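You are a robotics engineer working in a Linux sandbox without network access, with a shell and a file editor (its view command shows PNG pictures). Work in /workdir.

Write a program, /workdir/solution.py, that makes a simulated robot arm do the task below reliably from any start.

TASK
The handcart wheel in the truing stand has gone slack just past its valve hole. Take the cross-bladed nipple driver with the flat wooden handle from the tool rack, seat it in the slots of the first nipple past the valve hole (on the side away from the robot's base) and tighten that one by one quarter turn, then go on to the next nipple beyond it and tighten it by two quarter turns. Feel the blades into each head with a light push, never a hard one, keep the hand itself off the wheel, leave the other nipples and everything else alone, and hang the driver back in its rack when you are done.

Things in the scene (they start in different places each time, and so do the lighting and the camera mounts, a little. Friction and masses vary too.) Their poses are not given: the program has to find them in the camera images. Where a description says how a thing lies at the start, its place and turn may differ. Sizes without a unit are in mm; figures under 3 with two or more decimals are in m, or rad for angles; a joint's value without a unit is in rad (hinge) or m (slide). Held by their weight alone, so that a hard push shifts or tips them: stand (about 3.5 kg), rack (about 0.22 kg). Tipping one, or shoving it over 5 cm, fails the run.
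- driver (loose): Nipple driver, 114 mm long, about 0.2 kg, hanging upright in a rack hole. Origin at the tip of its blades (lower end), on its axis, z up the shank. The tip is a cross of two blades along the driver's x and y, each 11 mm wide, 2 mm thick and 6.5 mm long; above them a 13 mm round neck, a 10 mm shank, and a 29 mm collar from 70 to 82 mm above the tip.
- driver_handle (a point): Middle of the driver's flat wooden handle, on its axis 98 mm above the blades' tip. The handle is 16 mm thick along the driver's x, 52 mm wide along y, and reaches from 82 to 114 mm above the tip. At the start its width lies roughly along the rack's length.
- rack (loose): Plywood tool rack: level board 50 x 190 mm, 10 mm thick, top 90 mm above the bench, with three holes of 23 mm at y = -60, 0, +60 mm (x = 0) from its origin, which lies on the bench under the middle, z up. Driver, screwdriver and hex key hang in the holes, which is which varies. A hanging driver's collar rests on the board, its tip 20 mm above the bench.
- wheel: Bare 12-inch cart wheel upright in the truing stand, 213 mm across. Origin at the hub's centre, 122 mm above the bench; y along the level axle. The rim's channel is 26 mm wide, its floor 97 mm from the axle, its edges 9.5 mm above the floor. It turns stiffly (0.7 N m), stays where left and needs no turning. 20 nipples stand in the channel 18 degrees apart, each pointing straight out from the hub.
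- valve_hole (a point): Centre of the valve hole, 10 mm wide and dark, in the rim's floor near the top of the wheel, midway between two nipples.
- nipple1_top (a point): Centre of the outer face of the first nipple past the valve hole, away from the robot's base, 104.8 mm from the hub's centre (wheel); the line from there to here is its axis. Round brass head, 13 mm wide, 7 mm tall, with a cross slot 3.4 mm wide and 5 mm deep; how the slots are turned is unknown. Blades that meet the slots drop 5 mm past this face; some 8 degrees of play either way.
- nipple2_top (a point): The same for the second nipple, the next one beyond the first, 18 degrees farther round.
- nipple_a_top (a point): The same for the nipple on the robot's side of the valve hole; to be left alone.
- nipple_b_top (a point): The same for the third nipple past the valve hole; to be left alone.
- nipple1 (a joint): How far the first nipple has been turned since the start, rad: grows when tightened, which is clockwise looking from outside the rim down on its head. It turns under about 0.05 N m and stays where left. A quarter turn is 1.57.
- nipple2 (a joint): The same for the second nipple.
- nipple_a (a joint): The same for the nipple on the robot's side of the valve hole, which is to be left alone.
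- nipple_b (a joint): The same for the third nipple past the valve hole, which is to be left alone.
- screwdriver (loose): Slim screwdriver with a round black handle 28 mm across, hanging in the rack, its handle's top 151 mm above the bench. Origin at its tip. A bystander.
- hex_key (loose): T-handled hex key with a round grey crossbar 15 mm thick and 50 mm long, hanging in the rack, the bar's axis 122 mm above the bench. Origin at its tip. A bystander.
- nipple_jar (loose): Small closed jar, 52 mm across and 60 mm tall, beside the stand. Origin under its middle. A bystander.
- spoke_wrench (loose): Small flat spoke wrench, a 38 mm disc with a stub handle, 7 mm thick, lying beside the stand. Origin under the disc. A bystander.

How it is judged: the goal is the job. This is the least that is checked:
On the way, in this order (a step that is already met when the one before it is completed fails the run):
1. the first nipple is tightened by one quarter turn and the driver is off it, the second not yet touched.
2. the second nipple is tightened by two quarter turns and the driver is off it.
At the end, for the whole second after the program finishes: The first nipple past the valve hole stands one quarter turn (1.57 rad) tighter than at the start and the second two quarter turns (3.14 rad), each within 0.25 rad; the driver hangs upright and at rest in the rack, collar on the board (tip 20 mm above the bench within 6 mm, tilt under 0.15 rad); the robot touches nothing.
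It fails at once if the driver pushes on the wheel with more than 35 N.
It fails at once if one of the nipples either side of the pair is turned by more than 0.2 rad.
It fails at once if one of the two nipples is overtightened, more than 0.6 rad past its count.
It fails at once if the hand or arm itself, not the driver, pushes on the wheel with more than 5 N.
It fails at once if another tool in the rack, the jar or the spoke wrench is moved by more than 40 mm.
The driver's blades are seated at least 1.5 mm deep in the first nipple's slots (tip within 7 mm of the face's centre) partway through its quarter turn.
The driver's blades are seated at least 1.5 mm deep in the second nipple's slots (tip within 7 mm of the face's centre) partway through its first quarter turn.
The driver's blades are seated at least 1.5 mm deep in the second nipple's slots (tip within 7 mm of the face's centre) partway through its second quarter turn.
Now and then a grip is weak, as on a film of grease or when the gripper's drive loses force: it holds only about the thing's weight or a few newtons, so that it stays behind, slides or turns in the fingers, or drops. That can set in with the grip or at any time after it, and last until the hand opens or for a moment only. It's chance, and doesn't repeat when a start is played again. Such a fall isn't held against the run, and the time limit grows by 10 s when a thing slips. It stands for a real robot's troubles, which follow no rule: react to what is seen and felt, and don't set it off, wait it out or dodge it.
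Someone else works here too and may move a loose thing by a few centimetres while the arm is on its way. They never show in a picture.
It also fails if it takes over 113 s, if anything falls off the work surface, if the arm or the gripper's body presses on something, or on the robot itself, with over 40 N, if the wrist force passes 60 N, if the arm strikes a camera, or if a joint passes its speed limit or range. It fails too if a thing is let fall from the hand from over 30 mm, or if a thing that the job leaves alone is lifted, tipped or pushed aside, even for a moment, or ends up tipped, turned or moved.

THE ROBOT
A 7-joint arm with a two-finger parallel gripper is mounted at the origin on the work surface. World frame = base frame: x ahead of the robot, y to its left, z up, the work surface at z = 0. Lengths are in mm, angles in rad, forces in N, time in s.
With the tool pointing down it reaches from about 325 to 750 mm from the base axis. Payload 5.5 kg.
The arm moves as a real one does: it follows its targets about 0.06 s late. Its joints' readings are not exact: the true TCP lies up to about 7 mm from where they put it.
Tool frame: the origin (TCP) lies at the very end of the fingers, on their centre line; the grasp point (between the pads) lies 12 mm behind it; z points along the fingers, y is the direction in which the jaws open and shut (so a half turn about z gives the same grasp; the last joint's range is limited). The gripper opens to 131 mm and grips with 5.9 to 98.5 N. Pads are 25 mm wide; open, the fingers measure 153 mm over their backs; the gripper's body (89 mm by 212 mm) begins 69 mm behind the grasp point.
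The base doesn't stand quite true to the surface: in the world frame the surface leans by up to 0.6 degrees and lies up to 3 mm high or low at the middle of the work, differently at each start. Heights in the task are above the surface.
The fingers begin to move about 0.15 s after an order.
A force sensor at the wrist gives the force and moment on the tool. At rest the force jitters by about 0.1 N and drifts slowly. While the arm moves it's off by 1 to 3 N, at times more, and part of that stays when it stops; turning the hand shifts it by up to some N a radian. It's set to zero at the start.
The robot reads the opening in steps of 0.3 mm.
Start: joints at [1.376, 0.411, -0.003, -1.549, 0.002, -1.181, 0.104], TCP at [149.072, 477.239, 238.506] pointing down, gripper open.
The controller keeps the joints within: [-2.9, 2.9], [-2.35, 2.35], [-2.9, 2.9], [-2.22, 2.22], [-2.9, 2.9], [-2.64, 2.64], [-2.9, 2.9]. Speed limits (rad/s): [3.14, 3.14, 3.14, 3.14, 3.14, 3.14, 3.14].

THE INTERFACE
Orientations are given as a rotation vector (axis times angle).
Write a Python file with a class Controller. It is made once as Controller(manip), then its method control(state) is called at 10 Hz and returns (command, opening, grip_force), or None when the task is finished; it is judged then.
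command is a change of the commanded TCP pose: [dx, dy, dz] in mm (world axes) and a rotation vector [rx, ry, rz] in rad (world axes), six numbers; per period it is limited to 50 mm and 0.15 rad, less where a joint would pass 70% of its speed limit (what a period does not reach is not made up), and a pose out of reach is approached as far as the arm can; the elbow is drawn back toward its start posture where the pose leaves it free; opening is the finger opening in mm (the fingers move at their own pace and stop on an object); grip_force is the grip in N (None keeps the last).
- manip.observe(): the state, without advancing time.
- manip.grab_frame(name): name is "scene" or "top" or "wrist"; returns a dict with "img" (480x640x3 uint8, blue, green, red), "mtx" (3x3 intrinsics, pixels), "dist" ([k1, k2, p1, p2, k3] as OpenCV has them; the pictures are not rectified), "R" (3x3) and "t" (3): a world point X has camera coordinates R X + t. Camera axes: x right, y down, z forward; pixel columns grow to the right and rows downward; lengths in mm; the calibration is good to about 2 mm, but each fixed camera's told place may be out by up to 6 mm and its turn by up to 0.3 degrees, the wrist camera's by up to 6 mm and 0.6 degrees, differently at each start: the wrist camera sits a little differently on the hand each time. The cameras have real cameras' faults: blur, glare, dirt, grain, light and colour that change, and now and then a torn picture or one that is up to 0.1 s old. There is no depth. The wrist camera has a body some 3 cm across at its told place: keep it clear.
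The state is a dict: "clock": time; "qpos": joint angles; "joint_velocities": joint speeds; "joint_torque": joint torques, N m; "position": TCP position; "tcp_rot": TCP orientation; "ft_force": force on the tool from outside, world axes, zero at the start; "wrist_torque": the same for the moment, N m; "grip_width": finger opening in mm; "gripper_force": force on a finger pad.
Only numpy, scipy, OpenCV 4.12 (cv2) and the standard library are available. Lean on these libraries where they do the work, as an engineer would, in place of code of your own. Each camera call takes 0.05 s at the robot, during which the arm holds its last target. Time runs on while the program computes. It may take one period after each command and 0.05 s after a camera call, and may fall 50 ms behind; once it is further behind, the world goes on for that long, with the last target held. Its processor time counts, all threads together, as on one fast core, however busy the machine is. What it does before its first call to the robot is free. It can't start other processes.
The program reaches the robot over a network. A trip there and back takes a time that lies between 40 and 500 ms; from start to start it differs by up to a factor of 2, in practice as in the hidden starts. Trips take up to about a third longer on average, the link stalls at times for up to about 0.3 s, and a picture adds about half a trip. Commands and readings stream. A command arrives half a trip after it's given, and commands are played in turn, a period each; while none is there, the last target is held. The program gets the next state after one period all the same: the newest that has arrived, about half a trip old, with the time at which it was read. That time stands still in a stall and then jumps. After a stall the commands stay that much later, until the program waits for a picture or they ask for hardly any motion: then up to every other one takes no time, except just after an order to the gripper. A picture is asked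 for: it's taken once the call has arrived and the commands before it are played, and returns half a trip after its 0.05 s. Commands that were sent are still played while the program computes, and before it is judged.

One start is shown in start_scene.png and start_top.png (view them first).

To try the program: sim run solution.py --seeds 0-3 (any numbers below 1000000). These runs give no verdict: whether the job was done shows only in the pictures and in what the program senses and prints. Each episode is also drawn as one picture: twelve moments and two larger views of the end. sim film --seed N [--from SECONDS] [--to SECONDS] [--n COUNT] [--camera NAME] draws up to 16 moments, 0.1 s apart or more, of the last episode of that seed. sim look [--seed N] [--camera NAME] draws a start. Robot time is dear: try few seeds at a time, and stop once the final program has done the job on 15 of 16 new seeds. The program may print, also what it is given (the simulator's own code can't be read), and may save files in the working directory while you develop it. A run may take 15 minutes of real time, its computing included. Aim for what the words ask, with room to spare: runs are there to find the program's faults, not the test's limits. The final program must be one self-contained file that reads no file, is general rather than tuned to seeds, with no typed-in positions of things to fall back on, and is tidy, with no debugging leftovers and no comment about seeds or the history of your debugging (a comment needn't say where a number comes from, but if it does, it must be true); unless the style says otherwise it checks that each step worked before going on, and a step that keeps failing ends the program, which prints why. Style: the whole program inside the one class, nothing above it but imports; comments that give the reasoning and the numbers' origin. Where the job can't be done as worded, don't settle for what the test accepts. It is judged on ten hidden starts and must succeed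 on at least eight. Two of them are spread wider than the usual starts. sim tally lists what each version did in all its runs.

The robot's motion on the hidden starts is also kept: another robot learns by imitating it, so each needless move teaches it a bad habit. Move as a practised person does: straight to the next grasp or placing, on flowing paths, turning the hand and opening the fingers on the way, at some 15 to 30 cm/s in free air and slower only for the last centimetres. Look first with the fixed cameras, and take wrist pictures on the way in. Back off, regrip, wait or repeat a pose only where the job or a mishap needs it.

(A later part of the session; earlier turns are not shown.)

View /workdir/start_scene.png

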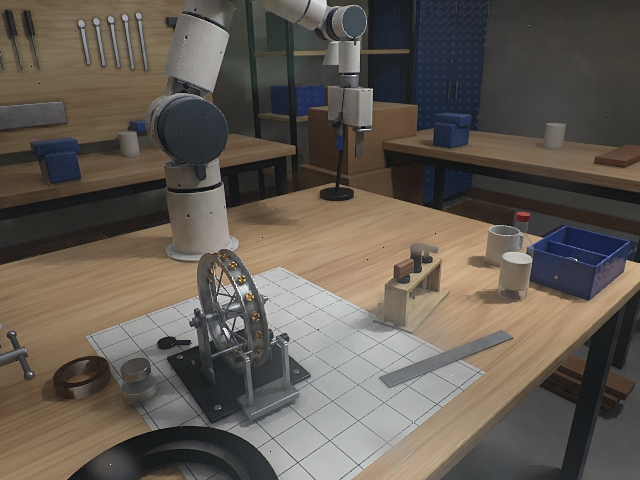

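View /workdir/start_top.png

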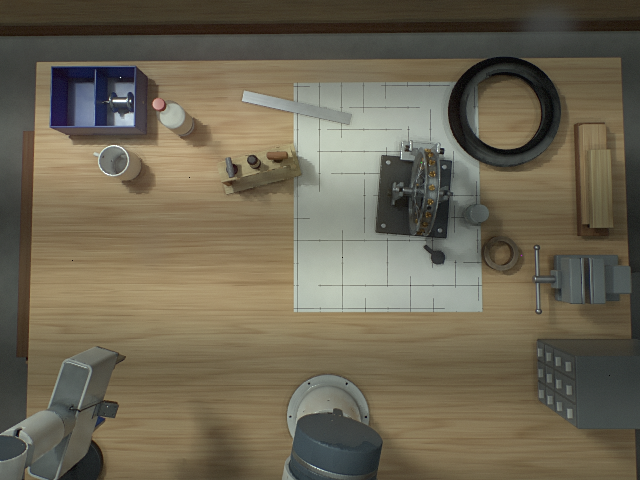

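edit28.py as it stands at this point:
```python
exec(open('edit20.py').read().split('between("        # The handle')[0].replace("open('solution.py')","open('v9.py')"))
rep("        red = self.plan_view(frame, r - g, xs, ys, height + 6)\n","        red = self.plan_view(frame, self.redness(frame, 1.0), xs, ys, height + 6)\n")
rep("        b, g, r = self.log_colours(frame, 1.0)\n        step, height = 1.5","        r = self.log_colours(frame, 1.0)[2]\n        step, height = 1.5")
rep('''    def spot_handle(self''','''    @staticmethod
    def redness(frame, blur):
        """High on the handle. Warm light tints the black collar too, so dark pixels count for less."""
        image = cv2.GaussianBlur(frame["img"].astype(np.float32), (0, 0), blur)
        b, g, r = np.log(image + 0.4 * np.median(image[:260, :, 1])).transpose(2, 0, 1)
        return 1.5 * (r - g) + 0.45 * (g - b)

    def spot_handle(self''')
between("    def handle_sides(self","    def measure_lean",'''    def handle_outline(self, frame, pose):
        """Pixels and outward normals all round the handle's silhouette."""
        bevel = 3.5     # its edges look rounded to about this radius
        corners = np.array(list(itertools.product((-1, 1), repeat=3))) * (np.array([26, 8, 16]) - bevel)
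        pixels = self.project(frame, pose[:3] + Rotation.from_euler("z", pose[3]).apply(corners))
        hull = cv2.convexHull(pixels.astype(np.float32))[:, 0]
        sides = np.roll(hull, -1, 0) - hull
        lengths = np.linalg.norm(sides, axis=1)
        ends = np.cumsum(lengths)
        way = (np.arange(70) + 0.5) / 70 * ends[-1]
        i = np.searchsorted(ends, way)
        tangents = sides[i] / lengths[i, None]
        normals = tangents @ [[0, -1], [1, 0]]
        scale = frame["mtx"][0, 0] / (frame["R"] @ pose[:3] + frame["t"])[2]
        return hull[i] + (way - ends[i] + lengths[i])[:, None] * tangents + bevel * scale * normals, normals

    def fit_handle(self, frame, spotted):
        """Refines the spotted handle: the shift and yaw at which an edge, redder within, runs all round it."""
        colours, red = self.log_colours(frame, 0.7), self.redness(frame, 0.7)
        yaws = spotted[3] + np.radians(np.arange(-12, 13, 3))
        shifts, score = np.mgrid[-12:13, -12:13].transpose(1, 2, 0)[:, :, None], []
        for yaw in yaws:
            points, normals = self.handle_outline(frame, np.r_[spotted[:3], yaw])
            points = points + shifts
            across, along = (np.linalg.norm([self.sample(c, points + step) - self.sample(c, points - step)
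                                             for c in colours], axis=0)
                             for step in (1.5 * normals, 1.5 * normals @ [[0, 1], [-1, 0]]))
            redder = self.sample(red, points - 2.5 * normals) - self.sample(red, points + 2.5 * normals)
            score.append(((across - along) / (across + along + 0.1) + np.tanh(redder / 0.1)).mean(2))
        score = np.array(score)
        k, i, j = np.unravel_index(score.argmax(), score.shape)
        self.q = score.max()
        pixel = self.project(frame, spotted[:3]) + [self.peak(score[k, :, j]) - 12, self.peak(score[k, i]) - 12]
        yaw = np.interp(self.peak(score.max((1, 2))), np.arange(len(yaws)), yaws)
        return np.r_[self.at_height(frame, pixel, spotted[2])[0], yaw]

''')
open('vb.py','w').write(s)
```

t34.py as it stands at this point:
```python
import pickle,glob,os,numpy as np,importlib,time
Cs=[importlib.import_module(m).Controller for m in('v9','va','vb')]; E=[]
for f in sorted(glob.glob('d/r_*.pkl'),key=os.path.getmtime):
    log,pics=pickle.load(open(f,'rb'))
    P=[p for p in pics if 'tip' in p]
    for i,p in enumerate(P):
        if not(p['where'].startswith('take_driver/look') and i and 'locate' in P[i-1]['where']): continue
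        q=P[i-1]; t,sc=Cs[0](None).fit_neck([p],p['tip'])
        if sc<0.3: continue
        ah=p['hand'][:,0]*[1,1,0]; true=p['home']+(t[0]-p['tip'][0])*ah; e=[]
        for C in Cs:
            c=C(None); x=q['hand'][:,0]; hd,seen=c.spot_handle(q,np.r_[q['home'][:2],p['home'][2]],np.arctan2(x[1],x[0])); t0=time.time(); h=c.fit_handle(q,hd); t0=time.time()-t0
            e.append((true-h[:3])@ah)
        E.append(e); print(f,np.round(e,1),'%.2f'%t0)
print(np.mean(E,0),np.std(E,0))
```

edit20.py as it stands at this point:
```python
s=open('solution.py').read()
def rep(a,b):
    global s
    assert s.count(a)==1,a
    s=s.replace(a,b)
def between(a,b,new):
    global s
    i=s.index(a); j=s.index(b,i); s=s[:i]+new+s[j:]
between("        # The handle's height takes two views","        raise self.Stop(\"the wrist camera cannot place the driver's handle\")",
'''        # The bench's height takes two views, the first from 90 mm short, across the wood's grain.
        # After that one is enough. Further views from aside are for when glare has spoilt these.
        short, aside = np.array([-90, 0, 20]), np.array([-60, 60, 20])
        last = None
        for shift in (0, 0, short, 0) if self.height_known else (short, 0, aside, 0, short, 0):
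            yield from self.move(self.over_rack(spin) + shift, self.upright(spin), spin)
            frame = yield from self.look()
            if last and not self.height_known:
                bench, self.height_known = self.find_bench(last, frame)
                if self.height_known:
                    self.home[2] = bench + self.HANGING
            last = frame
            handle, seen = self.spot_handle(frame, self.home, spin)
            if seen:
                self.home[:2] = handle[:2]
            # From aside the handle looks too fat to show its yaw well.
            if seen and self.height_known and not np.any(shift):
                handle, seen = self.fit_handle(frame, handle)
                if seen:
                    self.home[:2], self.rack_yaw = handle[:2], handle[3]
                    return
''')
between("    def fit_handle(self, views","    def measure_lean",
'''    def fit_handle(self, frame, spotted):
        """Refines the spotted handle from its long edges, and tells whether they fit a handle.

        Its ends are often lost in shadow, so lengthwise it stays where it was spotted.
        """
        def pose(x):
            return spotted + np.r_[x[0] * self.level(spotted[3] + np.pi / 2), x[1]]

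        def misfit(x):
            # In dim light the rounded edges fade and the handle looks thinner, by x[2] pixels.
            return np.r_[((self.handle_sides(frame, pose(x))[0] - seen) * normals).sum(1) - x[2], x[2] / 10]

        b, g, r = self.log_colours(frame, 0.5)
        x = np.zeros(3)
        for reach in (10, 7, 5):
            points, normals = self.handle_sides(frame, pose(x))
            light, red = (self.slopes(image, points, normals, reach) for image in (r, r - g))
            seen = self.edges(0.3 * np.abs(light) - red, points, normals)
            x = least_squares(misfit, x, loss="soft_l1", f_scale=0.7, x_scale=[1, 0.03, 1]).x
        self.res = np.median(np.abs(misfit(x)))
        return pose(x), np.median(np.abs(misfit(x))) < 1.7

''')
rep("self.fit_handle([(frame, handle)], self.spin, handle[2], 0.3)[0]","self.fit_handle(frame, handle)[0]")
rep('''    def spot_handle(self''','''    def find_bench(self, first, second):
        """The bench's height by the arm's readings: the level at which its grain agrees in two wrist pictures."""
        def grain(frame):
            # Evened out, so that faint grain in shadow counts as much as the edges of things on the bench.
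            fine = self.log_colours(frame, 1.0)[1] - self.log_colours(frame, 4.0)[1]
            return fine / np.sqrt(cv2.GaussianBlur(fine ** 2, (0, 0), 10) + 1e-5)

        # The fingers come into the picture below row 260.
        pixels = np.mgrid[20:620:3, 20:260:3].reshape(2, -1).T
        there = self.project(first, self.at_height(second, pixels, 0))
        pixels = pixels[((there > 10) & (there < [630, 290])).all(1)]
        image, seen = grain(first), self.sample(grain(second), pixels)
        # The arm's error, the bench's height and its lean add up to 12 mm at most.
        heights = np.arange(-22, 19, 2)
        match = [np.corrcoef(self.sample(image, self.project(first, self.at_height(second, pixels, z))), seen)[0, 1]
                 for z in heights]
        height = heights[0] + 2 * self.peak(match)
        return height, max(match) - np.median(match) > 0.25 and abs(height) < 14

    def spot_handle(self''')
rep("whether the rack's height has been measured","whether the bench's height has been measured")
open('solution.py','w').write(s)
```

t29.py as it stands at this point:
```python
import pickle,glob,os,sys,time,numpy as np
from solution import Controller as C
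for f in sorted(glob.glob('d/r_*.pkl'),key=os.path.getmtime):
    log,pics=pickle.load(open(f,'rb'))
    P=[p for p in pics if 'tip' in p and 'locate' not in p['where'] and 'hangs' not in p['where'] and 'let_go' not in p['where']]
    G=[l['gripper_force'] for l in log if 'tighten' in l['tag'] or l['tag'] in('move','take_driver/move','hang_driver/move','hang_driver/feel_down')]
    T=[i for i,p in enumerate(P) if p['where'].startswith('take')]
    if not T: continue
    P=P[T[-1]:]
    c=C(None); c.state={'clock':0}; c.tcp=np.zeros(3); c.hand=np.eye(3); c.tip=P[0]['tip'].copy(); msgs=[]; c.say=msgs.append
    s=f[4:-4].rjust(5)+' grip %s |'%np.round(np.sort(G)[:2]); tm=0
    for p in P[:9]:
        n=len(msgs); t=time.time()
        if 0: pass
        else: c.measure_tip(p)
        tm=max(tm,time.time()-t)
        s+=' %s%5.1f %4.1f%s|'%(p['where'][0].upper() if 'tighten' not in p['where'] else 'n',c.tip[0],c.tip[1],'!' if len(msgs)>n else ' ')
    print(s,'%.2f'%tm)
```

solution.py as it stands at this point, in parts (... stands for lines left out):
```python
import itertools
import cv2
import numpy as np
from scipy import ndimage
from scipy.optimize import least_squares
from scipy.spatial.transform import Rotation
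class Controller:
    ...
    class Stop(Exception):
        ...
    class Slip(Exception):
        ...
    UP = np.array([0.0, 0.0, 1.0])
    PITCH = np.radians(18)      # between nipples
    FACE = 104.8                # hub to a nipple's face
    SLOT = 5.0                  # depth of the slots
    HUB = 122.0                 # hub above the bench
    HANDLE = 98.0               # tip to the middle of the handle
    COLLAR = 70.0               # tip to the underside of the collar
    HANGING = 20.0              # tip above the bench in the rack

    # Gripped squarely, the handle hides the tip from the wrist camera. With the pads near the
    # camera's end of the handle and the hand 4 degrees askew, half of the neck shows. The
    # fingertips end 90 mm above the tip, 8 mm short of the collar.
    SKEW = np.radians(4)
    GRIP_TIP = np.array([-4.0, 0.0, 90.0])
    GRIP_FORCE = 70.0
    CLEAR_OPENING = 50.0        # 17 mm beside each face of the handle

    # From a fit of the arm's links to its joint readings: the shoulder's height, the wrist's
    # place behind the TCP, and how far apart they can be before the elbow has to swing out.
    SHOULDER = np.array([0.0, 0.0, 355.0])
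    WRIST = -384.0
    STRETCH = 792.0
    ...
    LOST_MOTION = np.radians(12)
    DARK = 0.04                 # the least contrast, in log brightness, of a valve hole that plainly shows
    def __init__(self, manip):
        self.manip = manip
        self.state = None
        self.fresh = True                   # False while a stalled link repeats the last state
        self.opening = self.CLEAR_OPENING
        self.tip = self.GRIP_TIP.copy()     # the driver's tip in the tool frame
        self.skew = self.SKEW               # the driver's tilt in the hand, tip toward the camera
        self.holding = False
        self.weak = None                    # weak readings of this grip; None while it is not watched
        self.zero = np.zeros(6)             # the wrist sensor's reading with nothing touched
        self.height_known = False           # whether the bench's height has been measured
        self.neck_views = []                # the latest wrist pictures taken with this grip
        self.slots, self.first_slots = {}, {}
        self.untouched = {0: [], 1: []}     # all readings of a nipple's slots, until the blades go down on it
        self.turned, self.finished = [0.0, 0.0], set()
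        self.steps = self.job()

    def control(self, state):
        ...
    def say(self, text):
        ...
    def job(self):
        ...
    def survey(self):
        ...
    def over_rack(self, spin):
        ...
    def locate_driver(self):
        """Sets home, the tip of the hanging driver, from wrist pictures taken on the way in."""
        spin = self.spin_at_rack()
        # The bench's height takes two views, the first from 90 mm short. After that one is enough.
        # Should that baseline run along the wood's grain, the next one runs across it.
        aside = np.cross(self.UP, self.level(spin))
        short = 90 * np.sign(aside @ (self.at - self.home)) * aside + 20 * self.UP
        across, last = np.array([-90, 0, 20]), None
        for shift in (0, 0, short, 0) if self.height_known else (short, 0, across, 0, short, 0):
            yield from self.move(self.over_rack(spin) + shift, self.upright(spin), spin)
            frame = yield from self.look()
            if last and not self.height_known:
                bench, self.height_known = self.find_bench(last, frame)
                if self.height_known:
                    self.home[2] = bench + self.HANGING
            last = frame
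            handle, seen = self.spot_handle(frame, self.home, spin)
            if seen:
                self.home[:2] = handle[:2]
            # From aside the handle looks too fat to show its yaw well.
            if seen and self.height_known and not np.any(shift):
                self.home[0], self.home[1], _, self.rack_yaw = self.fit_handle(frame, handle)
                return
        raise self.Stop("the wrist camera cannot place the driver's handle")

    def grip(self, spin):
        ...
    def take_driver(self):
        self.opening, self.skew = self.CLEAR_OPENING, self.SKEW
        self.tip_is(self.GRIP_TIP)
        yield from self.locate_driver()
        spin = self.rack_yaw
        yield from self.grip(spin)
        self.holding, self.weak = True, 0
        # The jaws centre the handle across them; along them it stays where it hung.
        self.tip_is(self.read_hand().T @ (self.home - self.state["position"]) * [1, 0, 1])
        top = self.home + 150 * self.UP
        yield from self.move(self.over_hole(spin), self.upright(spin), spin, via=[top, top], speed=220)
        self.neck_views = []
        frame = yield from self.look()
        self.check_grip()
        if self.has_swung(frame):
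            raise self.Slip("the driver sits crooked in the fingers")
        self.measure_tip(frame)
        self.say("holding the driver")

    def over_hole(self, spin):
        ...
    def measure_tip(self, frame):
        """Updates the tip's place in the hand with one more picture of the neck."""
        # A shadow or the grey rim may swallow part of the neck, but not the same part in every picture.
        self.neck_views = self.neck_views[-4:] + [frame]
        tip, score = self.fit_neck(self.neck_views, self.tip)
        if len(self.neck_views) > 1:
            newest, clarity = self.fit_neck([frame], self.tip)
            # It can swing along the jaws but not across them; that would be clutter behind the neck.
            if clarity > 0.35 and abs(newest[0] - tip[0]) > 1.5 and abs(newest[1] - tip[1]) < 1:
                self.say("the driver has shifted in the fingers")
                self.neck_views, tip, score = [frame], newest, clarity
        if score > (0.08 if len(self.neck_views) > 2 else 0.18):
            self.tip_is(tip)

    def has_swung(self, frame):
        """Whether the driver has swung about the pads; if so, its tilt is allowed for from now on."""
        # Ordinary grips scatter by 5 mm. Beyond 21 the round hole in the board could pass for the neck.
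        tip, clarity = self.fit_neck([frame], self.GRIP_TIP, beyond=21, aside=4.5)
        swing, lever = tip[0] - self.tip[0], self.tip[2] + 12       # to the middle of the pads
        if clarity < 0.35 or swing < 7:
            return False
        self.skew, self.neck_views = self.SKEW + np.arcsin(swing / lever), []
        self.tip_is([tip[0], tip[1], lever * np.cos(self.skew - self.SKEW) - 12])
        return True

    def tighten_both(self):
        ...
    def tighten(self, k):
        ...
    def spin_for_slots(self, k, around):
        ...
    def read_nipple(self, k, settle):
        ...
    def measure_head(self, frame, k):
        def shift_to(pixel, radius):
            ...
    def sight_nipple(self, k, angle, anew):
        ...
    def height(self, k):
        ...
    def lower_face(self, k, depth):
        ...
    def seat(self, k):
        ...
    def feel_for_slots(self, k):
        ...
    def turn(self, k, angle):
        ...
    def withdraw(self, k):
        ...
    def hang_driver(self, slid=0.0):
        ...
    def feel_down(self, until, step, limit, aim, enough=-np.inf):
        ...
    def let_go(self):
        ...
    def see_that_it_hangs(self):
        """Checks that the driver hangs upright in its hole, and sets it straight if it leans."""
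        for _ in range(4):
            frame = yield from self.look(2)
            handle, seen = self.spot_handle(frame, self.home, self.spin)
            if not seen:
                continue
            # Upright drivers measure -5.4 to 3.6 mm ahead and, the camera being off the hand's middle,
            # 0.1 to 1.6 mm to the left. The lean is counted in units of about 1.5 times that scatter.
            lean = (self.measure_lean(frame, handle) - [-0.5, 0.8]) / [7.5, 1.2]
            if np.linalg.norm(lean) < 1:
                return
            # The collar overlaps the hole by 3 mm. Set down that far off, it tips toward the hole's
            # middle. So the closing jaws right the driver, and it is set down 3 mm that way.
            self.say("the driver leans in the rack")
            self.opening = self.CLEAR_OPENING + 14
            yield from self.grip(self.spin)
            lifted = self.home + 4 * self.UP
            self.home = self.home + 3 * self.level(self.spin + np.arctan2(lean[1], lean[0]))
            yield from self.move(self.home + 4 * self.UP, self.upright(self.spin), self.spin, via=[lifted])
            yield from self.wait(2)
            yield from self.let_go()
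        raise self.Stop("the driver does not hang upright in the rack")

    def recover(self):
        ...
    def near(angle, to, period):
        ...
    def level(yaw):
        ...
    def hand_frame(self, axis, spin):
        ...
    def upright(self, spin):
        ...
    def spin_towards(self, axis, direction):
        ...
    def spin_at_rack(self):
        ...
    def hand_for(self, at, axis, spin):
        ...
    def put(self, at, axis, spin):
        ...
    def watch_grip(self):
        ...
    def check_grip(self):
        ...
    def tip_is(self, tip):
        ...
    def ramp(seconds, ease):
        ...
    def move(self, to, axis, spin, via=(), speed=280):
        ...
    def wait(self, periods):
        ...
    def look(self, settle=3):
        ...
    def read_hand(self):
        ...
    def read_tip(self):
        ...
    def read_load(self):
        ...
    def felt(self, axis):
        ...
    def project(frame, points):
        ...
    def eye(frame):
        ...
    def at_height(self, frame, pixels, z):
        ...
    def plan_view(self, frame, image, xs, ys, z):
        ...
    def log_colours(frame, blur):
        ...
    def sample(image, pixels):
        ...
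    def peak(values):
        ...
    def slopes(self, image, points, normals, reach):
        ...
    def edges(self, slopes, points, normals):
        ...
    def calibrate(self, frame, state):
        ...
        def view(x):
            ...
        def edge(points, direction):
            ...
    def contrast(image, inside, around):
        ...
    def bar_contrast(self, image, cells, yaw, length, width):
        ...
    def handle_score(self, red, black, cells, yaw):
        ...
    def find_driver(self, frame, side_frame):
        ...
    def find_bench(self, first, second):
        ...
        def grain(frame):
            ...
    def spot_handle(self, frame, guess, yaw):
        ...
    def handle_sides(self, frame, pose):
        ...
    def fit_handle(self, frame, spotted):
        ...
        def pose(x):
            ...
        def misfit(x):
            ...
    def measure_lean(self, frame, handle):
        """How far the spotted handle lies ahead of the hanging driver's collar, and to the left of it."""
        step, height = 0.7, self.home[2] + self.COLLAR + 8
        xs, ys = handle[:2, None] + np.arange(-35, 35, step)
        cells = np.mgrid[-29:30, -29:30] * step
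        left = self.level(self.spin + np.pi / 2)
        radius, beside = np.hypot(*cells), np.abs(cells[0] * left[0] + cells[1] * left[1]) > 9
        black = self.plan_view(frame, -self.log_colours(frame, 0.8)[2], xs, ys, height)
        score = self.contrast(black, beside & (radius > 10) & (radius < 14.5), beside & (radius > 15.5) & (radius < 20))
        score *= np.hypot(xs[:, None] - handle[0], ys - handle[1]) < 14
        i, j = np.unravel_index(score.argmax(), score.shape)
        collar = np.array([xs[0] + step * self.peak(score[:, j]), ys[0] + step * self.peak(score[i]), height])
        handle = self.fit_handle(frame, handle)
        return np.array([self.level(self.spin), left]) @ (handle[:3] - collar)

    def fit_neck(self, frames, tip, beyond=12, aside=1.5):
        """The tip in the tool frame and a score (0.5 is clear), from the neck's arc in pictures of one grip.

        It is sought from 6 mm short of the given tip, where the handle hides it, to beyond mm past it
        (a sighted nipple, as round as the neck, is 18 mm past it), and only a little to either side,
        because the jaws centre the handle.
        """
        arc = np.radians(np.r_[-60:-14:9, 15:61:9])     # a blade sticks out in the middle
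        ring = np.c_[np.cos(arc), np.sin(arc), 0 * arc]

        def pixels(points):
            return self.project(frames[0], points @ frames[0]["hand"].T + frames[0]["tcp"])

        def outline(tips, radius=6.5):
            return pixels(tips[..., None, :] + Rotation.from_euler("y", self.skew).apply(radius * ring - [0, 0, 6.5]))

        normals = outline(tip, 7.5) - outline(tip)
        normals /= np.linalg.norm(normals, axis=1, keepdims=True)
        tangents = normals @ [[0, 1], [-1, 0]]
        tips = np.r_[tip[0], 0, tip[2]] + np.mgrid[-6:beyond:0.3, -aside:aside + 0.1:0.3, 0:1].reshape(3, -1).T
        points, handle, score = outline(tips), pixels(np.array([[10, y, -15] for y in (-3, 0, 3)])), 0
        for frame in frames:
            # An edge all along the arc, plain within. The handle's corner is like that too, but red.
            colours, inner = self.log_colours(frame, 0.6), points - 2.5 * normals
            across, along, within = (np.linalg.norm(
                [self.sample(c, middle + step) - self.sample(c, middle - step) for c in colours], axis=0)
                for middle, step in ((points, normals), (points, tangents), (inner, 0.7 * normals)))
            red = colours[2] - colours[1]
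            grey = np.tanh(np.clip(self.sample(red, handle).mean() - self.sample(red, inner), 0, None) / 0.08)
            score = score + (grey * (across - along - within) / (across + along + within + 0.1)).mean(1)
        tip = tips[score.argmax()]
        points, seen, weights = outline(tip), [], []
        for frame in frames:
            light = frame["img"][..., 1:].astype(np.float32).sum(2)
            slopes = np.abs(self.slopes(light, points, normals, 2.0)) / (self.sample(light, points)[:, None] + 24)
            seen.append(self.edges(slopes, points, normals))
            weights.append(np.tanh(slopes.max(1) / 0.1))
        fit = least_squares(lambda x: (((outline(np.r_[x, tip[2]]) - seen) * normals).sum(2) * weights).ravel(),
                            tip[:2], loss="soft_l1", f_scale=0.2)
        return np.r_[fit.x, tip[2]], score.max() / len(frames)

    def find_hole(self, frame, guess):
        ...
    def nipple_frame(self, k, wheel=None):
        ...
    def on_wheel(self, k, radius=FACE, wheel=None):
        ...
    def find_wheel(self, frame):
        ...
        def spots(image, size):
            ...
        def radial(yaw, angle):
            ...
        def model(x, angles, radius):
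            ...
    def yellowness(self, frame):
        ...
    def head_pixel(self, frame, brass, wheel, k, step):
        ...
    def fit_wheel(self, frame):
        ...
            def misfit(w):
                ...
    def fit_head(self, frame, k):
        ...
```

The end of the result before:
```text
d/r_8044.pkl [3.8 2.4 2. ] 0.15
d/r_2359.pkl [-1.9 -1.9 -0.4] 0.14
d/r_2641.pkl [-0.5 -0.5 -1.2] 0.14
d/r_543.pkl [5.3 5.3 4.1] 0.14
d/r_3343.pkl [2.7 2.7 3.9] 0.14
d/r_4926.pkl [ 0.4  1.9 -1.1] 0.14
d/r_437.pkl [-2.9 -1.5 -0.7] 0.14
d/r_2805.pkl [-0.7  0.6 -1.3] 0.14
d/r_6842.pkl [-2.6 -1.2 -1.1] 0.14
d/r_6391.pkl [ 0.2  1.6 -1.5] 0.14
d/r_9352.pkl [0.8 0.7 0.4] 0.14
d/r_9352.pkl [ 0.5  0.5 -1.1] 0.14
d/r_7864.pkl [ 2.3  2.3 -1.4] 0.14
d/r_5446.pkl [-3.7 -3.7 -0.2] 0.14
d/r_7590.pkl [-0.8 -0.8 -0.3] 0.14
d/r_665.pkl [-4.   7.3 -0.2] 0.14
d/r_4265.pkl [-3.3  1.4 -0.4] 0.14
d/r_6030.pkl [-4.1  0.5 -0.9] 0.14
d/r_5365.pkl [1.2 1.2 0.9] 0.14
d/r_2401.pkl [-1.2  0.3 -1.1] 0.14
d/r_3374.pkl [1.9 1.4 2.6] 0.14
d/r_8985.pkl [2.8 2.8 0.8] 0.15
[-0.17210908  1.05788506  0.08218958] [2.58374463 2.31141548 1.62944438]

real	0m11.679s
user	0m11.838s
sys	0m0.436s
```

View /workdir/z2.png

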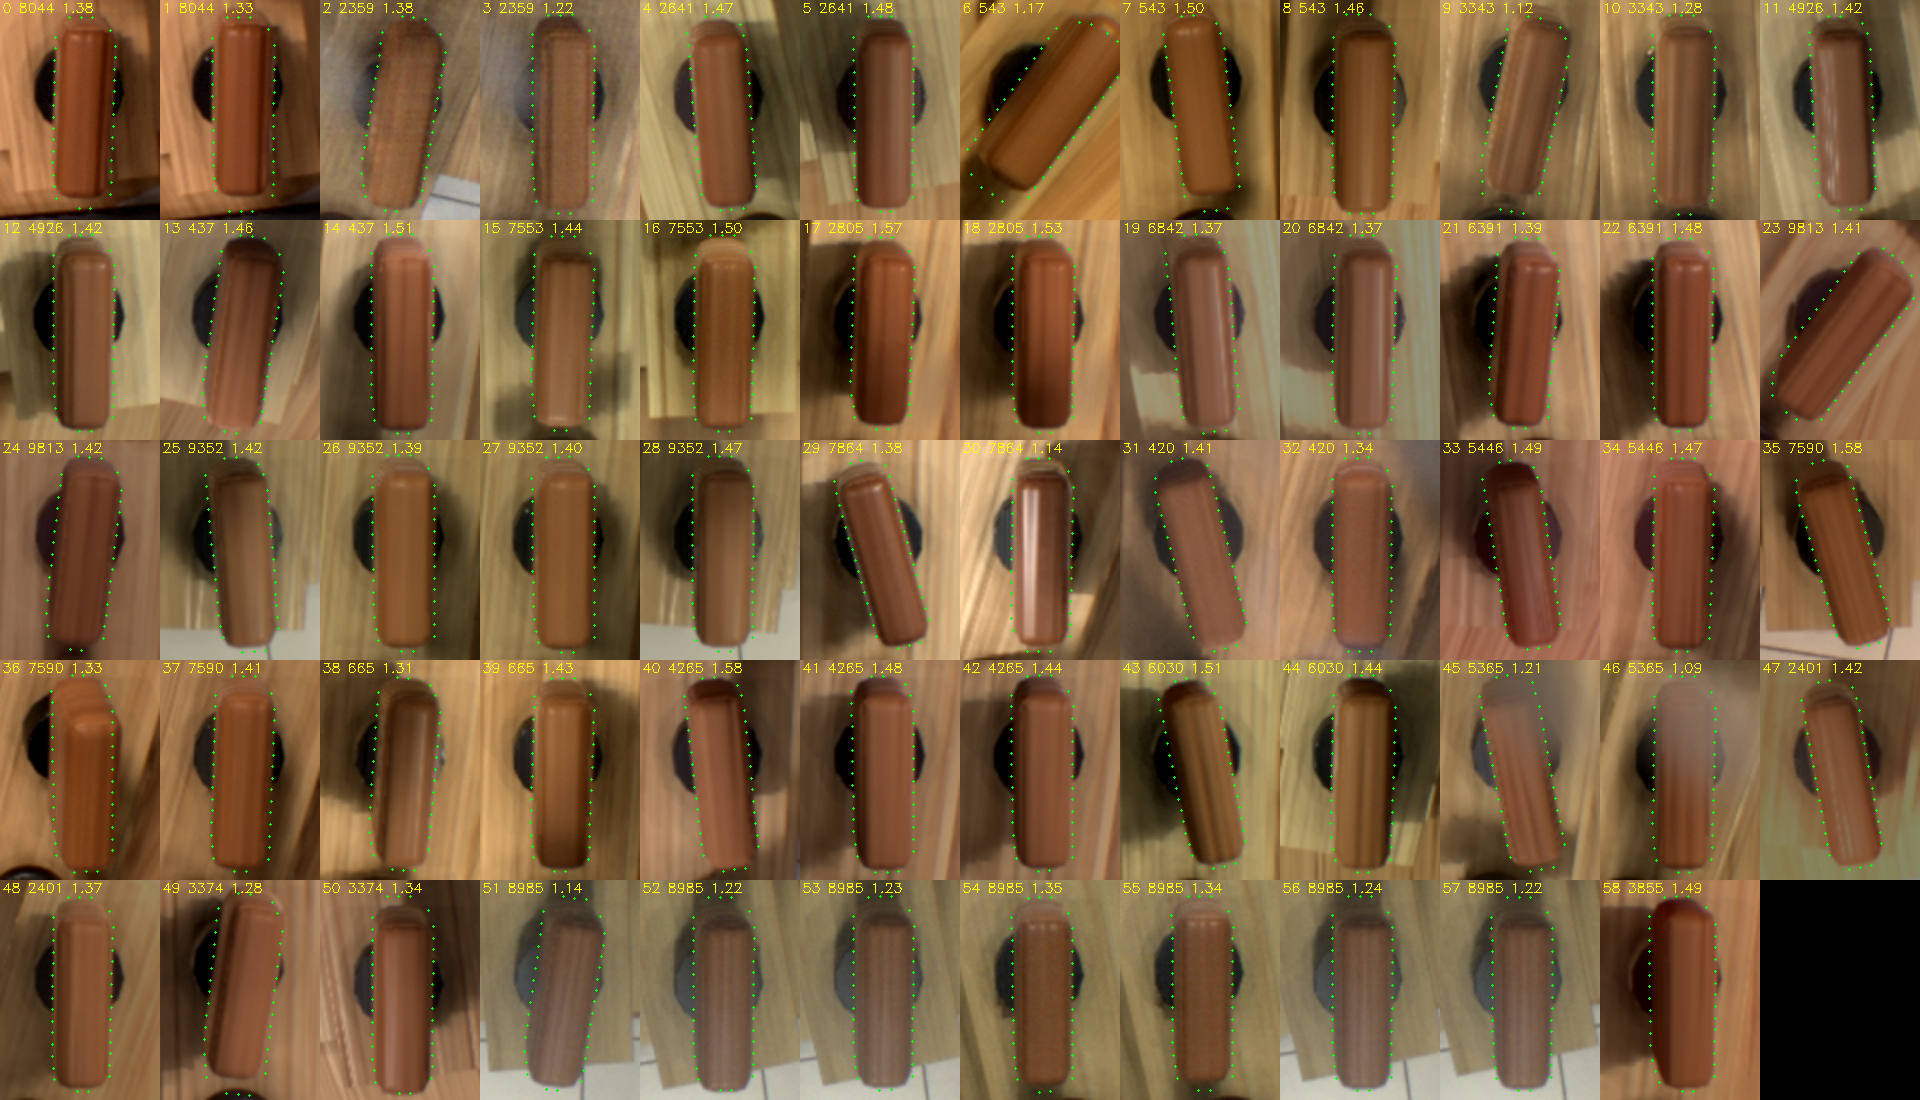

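```bash
cd /workdir && for L in 25 24; do sed "s/np.array(\[26, 8, 16\])/np.array([$L, 8, 16])/" vb.py > vb$L.py; done; sed -i "s/for m in('v9','va','vb')/for m in('vb','vb25','vb24')/" t34.py; python3 t34.py | tail -23; cat > t35.py <<'E'
import pickle,numpy as np
from vb25 import Controller as C
np.set_printoptions(precision=2,suppress=True,linewidth=200)
H=pickle.load(open('d/H.pkl','rb')); Q=[]; S=[]
for p in H:
    c=C(None); x=p['hand'][:,0]; spin=np.arctan2(x[1],x[0]); c.home=p['home']; c.spin=spin
    hd,seen=c.spot_handle(p,p['home'],spin)
    if p['aside']:
        h=c.fit_handle(p,hd); print('aside',p['key'],seen,(hd[:2]-p['home'][:2]),'%.2f'%c.q); continue
    h=c.fit_handle(p,hd); q=[c.q]
    for d in (np.r_[60*c.level(h[3]),0],np.r_[0,0,0,0.6],np.r_[20*c.level(h[3]+1.57),0]):
        c.fit_handle(p,h+d); q.append(c.q)
    Q.append(q)
    if 'hangs' in p['where'] or 'let_go' in p['where']: S.append(c.measure_lean(p,hd))
print(np.percentile(Q,[0,10,50,90,100],axis=0)); print(np.array(S).T)
E
python3 t35.py
```

```text
d/r_8044.pkl [2.  0.  0.7] 0.14
d/r_2359.pkl [-0.4 -0.3 -0.5] 0.14
d/r_2641.pkl [-1.2 -0.7 -0.9] 0.14
d/r_543.pkl [ 4.1  4.4 -0.1] 0.14
d/r_3343.pkl [ 3.9 -0.2 -0.5] 0.14
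d/r_4926.pkl [-1.1 -1.1 -0.1] 0.14
d/r_437.pkl [-0.7 -1.3 -1.1] 0.14
d/r_2805.pkl [-1.3 -1.3 -1.6] 0.14
d/r_6842.pkl [-1.1 -1.6 -1.3] 0.14
d/r_6391.pkl [-1.5 -1.1 -1.3] 0.14
d/r_9352.pkl [ 0.4  0.1 -0.3] 0.15
d/r_9352.pkl [-1.1 -1.3  0.7] 0.14
d/r_7864.pkl [-1.4 -1.   0.3] 0.14
d/r_5446.pkl [-0.2 -0.2  0.3] 0.14
d/r_7590.pkl [-0.3 -0.6  1.4] 0.14
d/r_665.pkl [-0.2 -0.1 -0.2] 0.14
d/r_4265.pkl [-0.4  0.   0.8] 0.14
d/r_6030.pkl [-0.9 -0.7 -1. ] 0.14
d/r_5365.pkl [ 0.9 -0.   0.6] 0.14
d/r_2401.pkl [-1.1 -0.8 -0.9] 0.14
d/r_3374.pkl [ 2.6 -0.7 -0.1] 0.14
d/r_8985.pkl [ 0.8  0.1 -0.5] 0.14
[ 0.08218958 -0.37705408 -0.25662016] [1.62944438 1.16957409 0.76989736]
aside 8044 True [ 2.  -5.5] 1.40
aside 2359 True [ 2. -4.] 1.47
aside 2641 True [ 5.  -8.5] 1.51
aside 543 True [ 6.5 -7. ] 1.28
aside 543 True [3.5 3.5] 1.22
aside 3343 True [ 2. -7.] 1.02
aside 4926 True [-1.  -2.5] 1.27
aside 437 True [6.5 3.5] 1.45
aside 7553 True [-5.5 -5.5] 1.17
aside 2805 True [-4.  -8.5] 1.30
aside 6842 True [-1.   3.5] 1.22
aside 6391 True [0.5 2. ] 1.47
aside 9813 True [ 6.5 -7. ] 1.35
aside 9813 True [2.  6.5] 1.35
aside 9352 True [-2.5 -2.5] 1.53
aside 7864 True [ 8.  -2.5] 1.25
aside 420 True [ 6.5 -7. ] 0.97
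aside 5446 True [-2.5 -1. ] 1.29
aside 7590 True [ 6.5 -2.5] 1.48
aside 665 True [-4.  -5.5] 1.53
aside 4265 True [-1.  5.] 1.55
aside 6030 True [-2.5 -2.5] 1.43
aside 5365 True [ 5. -1.] 1.30
aside 2401 True [2.  3.5] 1.45
aside 3374 True [-5.5 -7. ] 1.37
aside 8985 True [-8.5  2. ] 1.37
aside 3855 True [-1.   6.5] 1.50
[[1.16 0.01 0.38 0.31]
 [1.27 0.07 0.41 0.4 ]
 [1.49 0.31 0.49 0.53]
 [1.57 0.51 0.58 0.67]
 [1.66 0.72 0.75 0.89]]
[[-0.01  1.66  0.96  0.35 -0.72  0.94 -0.1   2.08  2.13  0.83  1.52 -0.53  1.39  0.22  0.53 -0.09 -3.86  0.63 -0.33  0.09  0.53 -0.28  0.56  0.14  0.11 -4.17  0.63 -6.1  -4.43]
 [ 0.69  1.72  0.94  0.73  1.12  0.63  1.05  0.46  1.04  0.82  0.61  1.13  0.86  1.1   0.76  0.79 -1.06  0.82  0.94  1.33  1.26  0.96  0.59  0.83  1.06  0.15  0.87  0.23 -0.04]]
```

```bash
cd /workdir && cat > edit29.py <<'E'
exec(open('edit20.py').read().split('between("        # The handle')[0].replace("open('solution.py')","open('vb24.py')"))
rep("        self.q = score.max()\n","")
rep("        bevel = 3.5     # its edges look rounded to about this radius\n","        bevel = 3.5     # its edges look rounded to about this radius, and its ends 2 mm short\n")
rep('''        """Refines the spotted handle: the shift and yaw at which an edge, redder within, runs all round it."""''',
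'''        """Refines the spotted handle to where an edge, redder within, runs all round it; tells whether one does."""''')
rep("        return np.r_[self.at_height(frame, pixel, spotted[2])[0], yaw]\n","""        # The handle scores 1.1 or more, the other tools and a wrong yaw under 0.9.
        return np.r_[self.at_height(frame, pixel, spotted[2])[0], yaw], score.max() > 0.9
""")
rep('''                self.home[0], self.home[1], _, self.rack_yaw = self.fit_handle(frame, handle)
                return
''','''                handle, seen = self.fit_handle(frame, handle)
                if seen:
                    self.home[:2], self.rack_yaw = handle[:2], handle[3]
                    return
''')
rep("        handle = self.fit_handle(frame, handle)\n","        handle = self.fit_handle(frame, handle)[0]\n")
rep("GRIP_TIP = np.array([-4.0, 0.0, 90.0])","GRIP_TIP = np.array([-3.0, 0.0, 90.0])")
rep('''        self.skew = self.SKEW               # the''','''        self.rough_tip = self.GRIP_TIP      # where the search for it starts, so that no false find leads it astray
        self.skew = self.SKEW               # the''')
rep('''        top = self.home + 150 * self.UP
''','''        self.rough_tip, top = self.tip, self.home + 150 * self.UP
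''')
rep("self.fit_neck(self.neck_views, self.tip)","self.fit_neck(self.neck_views, self.rough_tip)")
rep("self.fit_neck([frame], self.tip)","self.fit_neck([frame], self.rough_tip)")
rep('''self.SKEW) - 12])
''','''self.SKEW) - 12])
        self.rough_tip = self.tip
''')
rep("np.mgrid[-6:beyond:0.3","np.mgrid[-7:beyond:0.3")
rep("It is sought from 6 mm short","It is sought from 7 mm short")
rep("# Ordinary grips scatter by 5 mm. Beyond 21","# Ordinary grips scatter by up to 5 mm. Beyond 21")
open('solution.py','w').write(s)
E
python3 edit29.py; awk 'length>120' solution.py; grep -n "self.edges\|self.slopes" solution.py; cat > t36.py <<'E'
import pickle,numpy as np
from solution import Controller as C
np.set_printoptions(precision=1,suppress=True,linewidth=220)
S=[]
for p in pickle.load(open('d/H.pkl','rb')):
    if p['aside']: continue
    c=C(None); x=p['hand'][:,0]; spin=np.arctan2(x[1],x[0]); c.home=p['home']; c.spin=spin
    hd,seen=c.spot_handle(p,p['home'],spin); assert seen and c.fit_handle(p,hd)[1]
    if 'hangs' in p['where'] or 'let_go' in p['where']: S.append(c.measure_lean(p,hd))
print(np.array(S).T)
E
python3 t36.py; sed -i "s/c.tip=P\[0\]\['tip'\].copy();/c.tip=c.rough_tip=P[0]['tip'].copy();/" t29.py; python3 t29.py | tail -12 | cut -c1-150
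```

```text
776:            slope = self.slopes(green, points, np.tile(direction, (len(points), 1)), 22).mean(0)
987:            slopes = np.abs(self.slopes(light, points, normals, 2.0)) / (self.sample(light, points)[:, None] + 24)
988:            seen.append(self.edges(slopes, points, normals))
[[-0.6  1.2  0.6 -1.2 -2.1 -0.3  0.1 -1.   2.3  0.9  1.7 -1.9  2.  -2.  -1.   0.4 -3.7 -1.4 -1.2  0.6  0.9 -0.3  0.2  0.1 -0.1 -4.   1.  -5.6 -3.9]
 [ 0.7  1.7  0.9  0.7  1.   0.6  1.   0.4  1.   0.8  0.7  1.   0.8  1.2  0.6  0.8 -1.   0.7  0.9  1.4  1.4  0.9  0.6  0.8  1.1  0.1  0.9  0.2 -0. ]]
 7864 grip [0. 0.] | T -3.6 -0.1 | L -3.5 -0.2 | n -3.5 -0.2 | n -3.5 -0.2 | n -3.4 -0.1 | n -3.4 -0.1 | H -3.5 -0.1 | 0.07
  420 grip [70. 70.] | T -5.1  0.0 | L -5.1  0.0 | n -5.1  0.0 | n -6.4  0.0 | n -6.4  0.1 | n -6.4  0.1 | H -6.4  0.1 | 0.08
 5446 grip [70. 70.] | T -9.1 -0.5 | L -9.2 -0.5 | n -9.0 -0.5 | n -9.0 -0.4 | n -9.1 -0.4 | n -9.2 -0.4 | H -9.2 -0.3 | 0.08
 7590 grip [67. 70.] | T -6.0 -1.2 | L -6.0 -1.2 | n -5.9 -1.1 | n -5.9 -1.1 | n -5.9 -1.1 | n -5.8 -1.1 | H -5.9 -1.0 | 0.08
  665 grip [70. 70.] | T -6.8  0.1 | L -6.6  0.1 | n -6.6  0.0 | n -6.6 -0.0 | n -6.6 -0.0 | n -6.5 -0.0 | H -6.6  0.0 | 0.08
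 4265 grip [70. 70.] | T -7.5 -0.6 | L -7.4 -0.6 | n -7.5 -0.6 | n -7.6 -0.6 | n -7.6 -0.6 | n -7.6 -0.7 | n -7.6 -0.6 | H -7.4 -0.5 | 0.08
 6030 grip [70. 70.] | T -8.8 -0.4 | L -8.6 -0.4 | n -8.6 -0.3 | n -8.6 -0.3 | n -8.6 -0.3 | n -8.5 -0.3 | H -8.6 -0.3 | 0.08
 5365 grip [70. 70.] | T -2.6 -0.7 | L -2.7 -0.8 | n -2.7 -0.8 | n -2.7 -0.7 | n -2.6 -0.7 | n -2.4 -0.7 | H -2.5 -0.7 | 0.08
 2401 grip [70. 70.] | T -4.9 -0.9 | L -4.7 -0.9 | n -4.7 -0.9 | n -4.9 -1.0 | n -5.0 -0.9 | n -5.0 -0.8 | H -5.1 -0.7 | 0.07
 3374 grip [65. 70.] | T -2.0 -0.4 | L -1.9 -0.3 | n -1.8 -0.4 | n -1.8 -0.4 | n -1.8 -0.4 | n -1.7 -0.3 | H -1.8 -0.3 | 0.07
 8985 grip [20. 70.] | T -1.8  0.5 | L -1.7  0.3 | n -1.7  0.3 | H -1.8  0.3 | 0.06
 3855 grip [69. 69.] | T  5.0  1.4 | L  5.0  1.4 | n  5.0  1.4 | n -8.6  1.4 | n -8.6  1.4 | n -8.6  1.4 | n -8.6  1.4 | n -8.6  1.4 | n -8.6  1.4 | 0
```

```bash
cd /workdir && cat > edit30.py <<'E'
exec(open('edit20.py').read().split('between("        # The handle')[0])
rep("measure -5.4 to 3.6 mm ahead","measure -5.6 to 2.3 mm ahead")
rep("# 0.1 to 1.6 mm to the left.","# 0 to 1.7 mm to the left.")
rep("- [-0.5, 0.8]) / [7.5, 1.2]","- [-1.5, 0.85]) / [6.5, 1.25]")
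open('solution.py','w').write(s)
E
python3 edit30.py; python3 mkdev.py fake.txt; sim run dev.py --seeds 121; cp solution.py v10.py; sim run solution.py --seeds 200-207
```

```text
seed 121: ran (61.59 s, 1.75 s of it while the program computed)
  peaks (forces smoothed over 0.04 s; joint_speed as a share of its limit): {'wrist_N': 12.43, 'joint_speed': 0.35}
  printed:
    key 3855
      9.0 s  holding the driver
     21.7 s  nipple 1: touch at -3.5 mm, floor
     25.7 s  nipple 1 stands 1.56 rad tighter, by picture
     35.2 s  nipple 2: touch at -5.3 mm, floor
     41.5 s  nipple 2 stands 3.10 rad tighter, by picture
     44.3 s  the grip has been weak
     59.6 s  done
seed 121 drawn, picture: /workdir/pics/film_186_121.png
1 run
seed 200: ran (55.45 s, 1.23 s of it while the program computed)
  peaks (forces smoothed over 0.04 s; joint_speed as a share of its limit): {'wrist_N': 22.25, 'joint_speed': 0.39}
  printed:
      8.6 s  holding the driver
     21.3 s  nipple 1: touch at -3.1 mm, floor
     25.4 s  nipple 1 stands 1.56 rad tighter, by picture
     35.7 s  nipple 2: touch at -4.7 mm, floor
     42.0 s  nipple 2 stands 3.10 rad tighter, by picture
     53.4 s  done
seed 201: ran (53.88 s, 1.22 s of it while the program computed)
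  peaks (forces smoothed over 0.04 s; joint_speed as a share of its limit): {'wrist_N': 17.49, 'joint_speed': 0.45}
  printed:
      9.1 s  holding the driver
     21.8 s  nipple 1: touch at -6.9 mm, floor
     25.9 s  nipple 1 stands 1.58 rad tighter, by picture
     35.3 s  nipple 2: touch at -4.6 mm, floor
     41.6 s  nipple 2 stands 3.14 rad tighter, by picture
     51.9 s  done
seed 202: ran (50.86 s, 1.28 s of it while the program computed)
  peaks (forces smoothed over 0.04 s; joint_speed as a share of its limit): {'wrist_N': 15.01, 'joint_speed': 0.33}
  printed:
      8.3 s  holding the driver
     19.7 s  nipple 1: touch at -5.4 mm, unsure
     23.8 s  nipple 1 stands 1.54 rad tighter, by picture
     32.7 s  nipple 2: touch at -4.2 mm, unsure
     39.0 s  nipple 2 stands 3.14 rad tighter, by picture
     49.1 s  done
seed 203: ran (55.33 s, 1.23 s of it while the program computed)
  peaks (forces smoothed over 0.04 s; joint_speed as a share of its limit): {'wrist_N': 14.12, 'joint_speed': 0.38}
  printed:
      9.1 s  holding the driver
     22.0 s  nipple 1: touch at -3.9 mm, floor
     26.1 s  nipple 1 stands 1.59 rad tighter, by picture
     36.0 s  nipple 2: touch at -4.4 mm, floor
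     42.3 s  nipple 2 stands 3.14 rad tighter, by picture
     53.4 s  done
seed 204: ran (53.5 s, 1.21 s of it while the program computed)
  peaks (forces smoothed over 0.04 s; joint_speed as a share of its limit): {'wrist_N': 12.86, 'joint_speed': 0.39}
  printed:
      9.1 s  holding the driver
     20.6 s  nipple 1: touch at -4.6 mm, floor
     24.8 s  nipple 1 stands 1.58 rad tighter, by picture
     35.1 s  nipple 2: touch at -6.5 mm, floor
     41.4 s  nipple 2 stands 3.11 rad tighter, by picture
     51.5 s  done
seed 205: ran (55.28 s, 1.21 s of it while the program computed)
  peaks (forces smoothed over 0.04 s; joint_speed as a share of its limit): {'wrist_N': 12.45, 'joint_speed': 0.32}
  printed:
      9.3 s  holding the driver
     22.4 s  nipple 1: touch at -4.9 mm, floor
     26.5 s  nipple 1 stands 1.56 rad tighter, by picture
     35.0 s  nipple 2: touch at -4.5 mm, floor
     41.3 s  nipple 2 stands 3.08 rad tighter, by picture
     53.3 s  done
seed 206: ran (58.45 s, 1.33 s of it while the program computed)
  peaks (forces smoothed over 0.04 s; joint_speed as a share of its limit): {'wrist_N': 12.88, 'joint_speed': 0.35}
  printed:
      9.7 s  holding the driver
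     21.3 s  nipple 1: touch at -6.0 mm, floor
     25.4 s  nipple 1 stands 1.69 rad tighter, by picture
     35.1 s  nipple 2: touch at -3.8 mm, floor
     41.4 s  nipple 2 stands 3.16 rad tighter, by picture
     48.0 s  the blades have met the board
     56.5 s  done
seed 207: ran (57.66 s, 1.26 s of it while the program computed)
  peaks (forces smoothed over 0.04 s; joint_speed as a share of its limit): {'wrist_N': 18.55, 'joint_speed': 0.5}
  printed:
      8.0 s  holding the driver
     22.0 s  nipple 1: touch at -2.2 mm, floor
     26.1 s  nipple 1 stands 1.54 rad tighter, by picture
     34.4 s  nipple 2: touch at -0.1 mm, face
     38.6 s  nipple 2: the blades have dropped in
     45.0 s  nipple 2 stands 3.11 rad tighter, by picture
     55.8 s  done
seed 200 drawn, picture: /workdir/pics/film_194_200.png
seed 201 drawn, picture: /workdir/pics/film_194_201.png
seed 202 drawn, picture: /workdir/pics/film_194_202.png
seed 203 drawn, picture: /workdir/pics/film_194_203.png
seed 204 drawn, picture: /workdir/pics/film_194_204.png
seed 205 drawn, picture: /workdir/pics/film_194_205.png
seed 206 drawn, picture: /workdir/pics/film_194_206.png
seed 207 drawn, picture: /workdir/pics/film_194_207.png
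8 run
```

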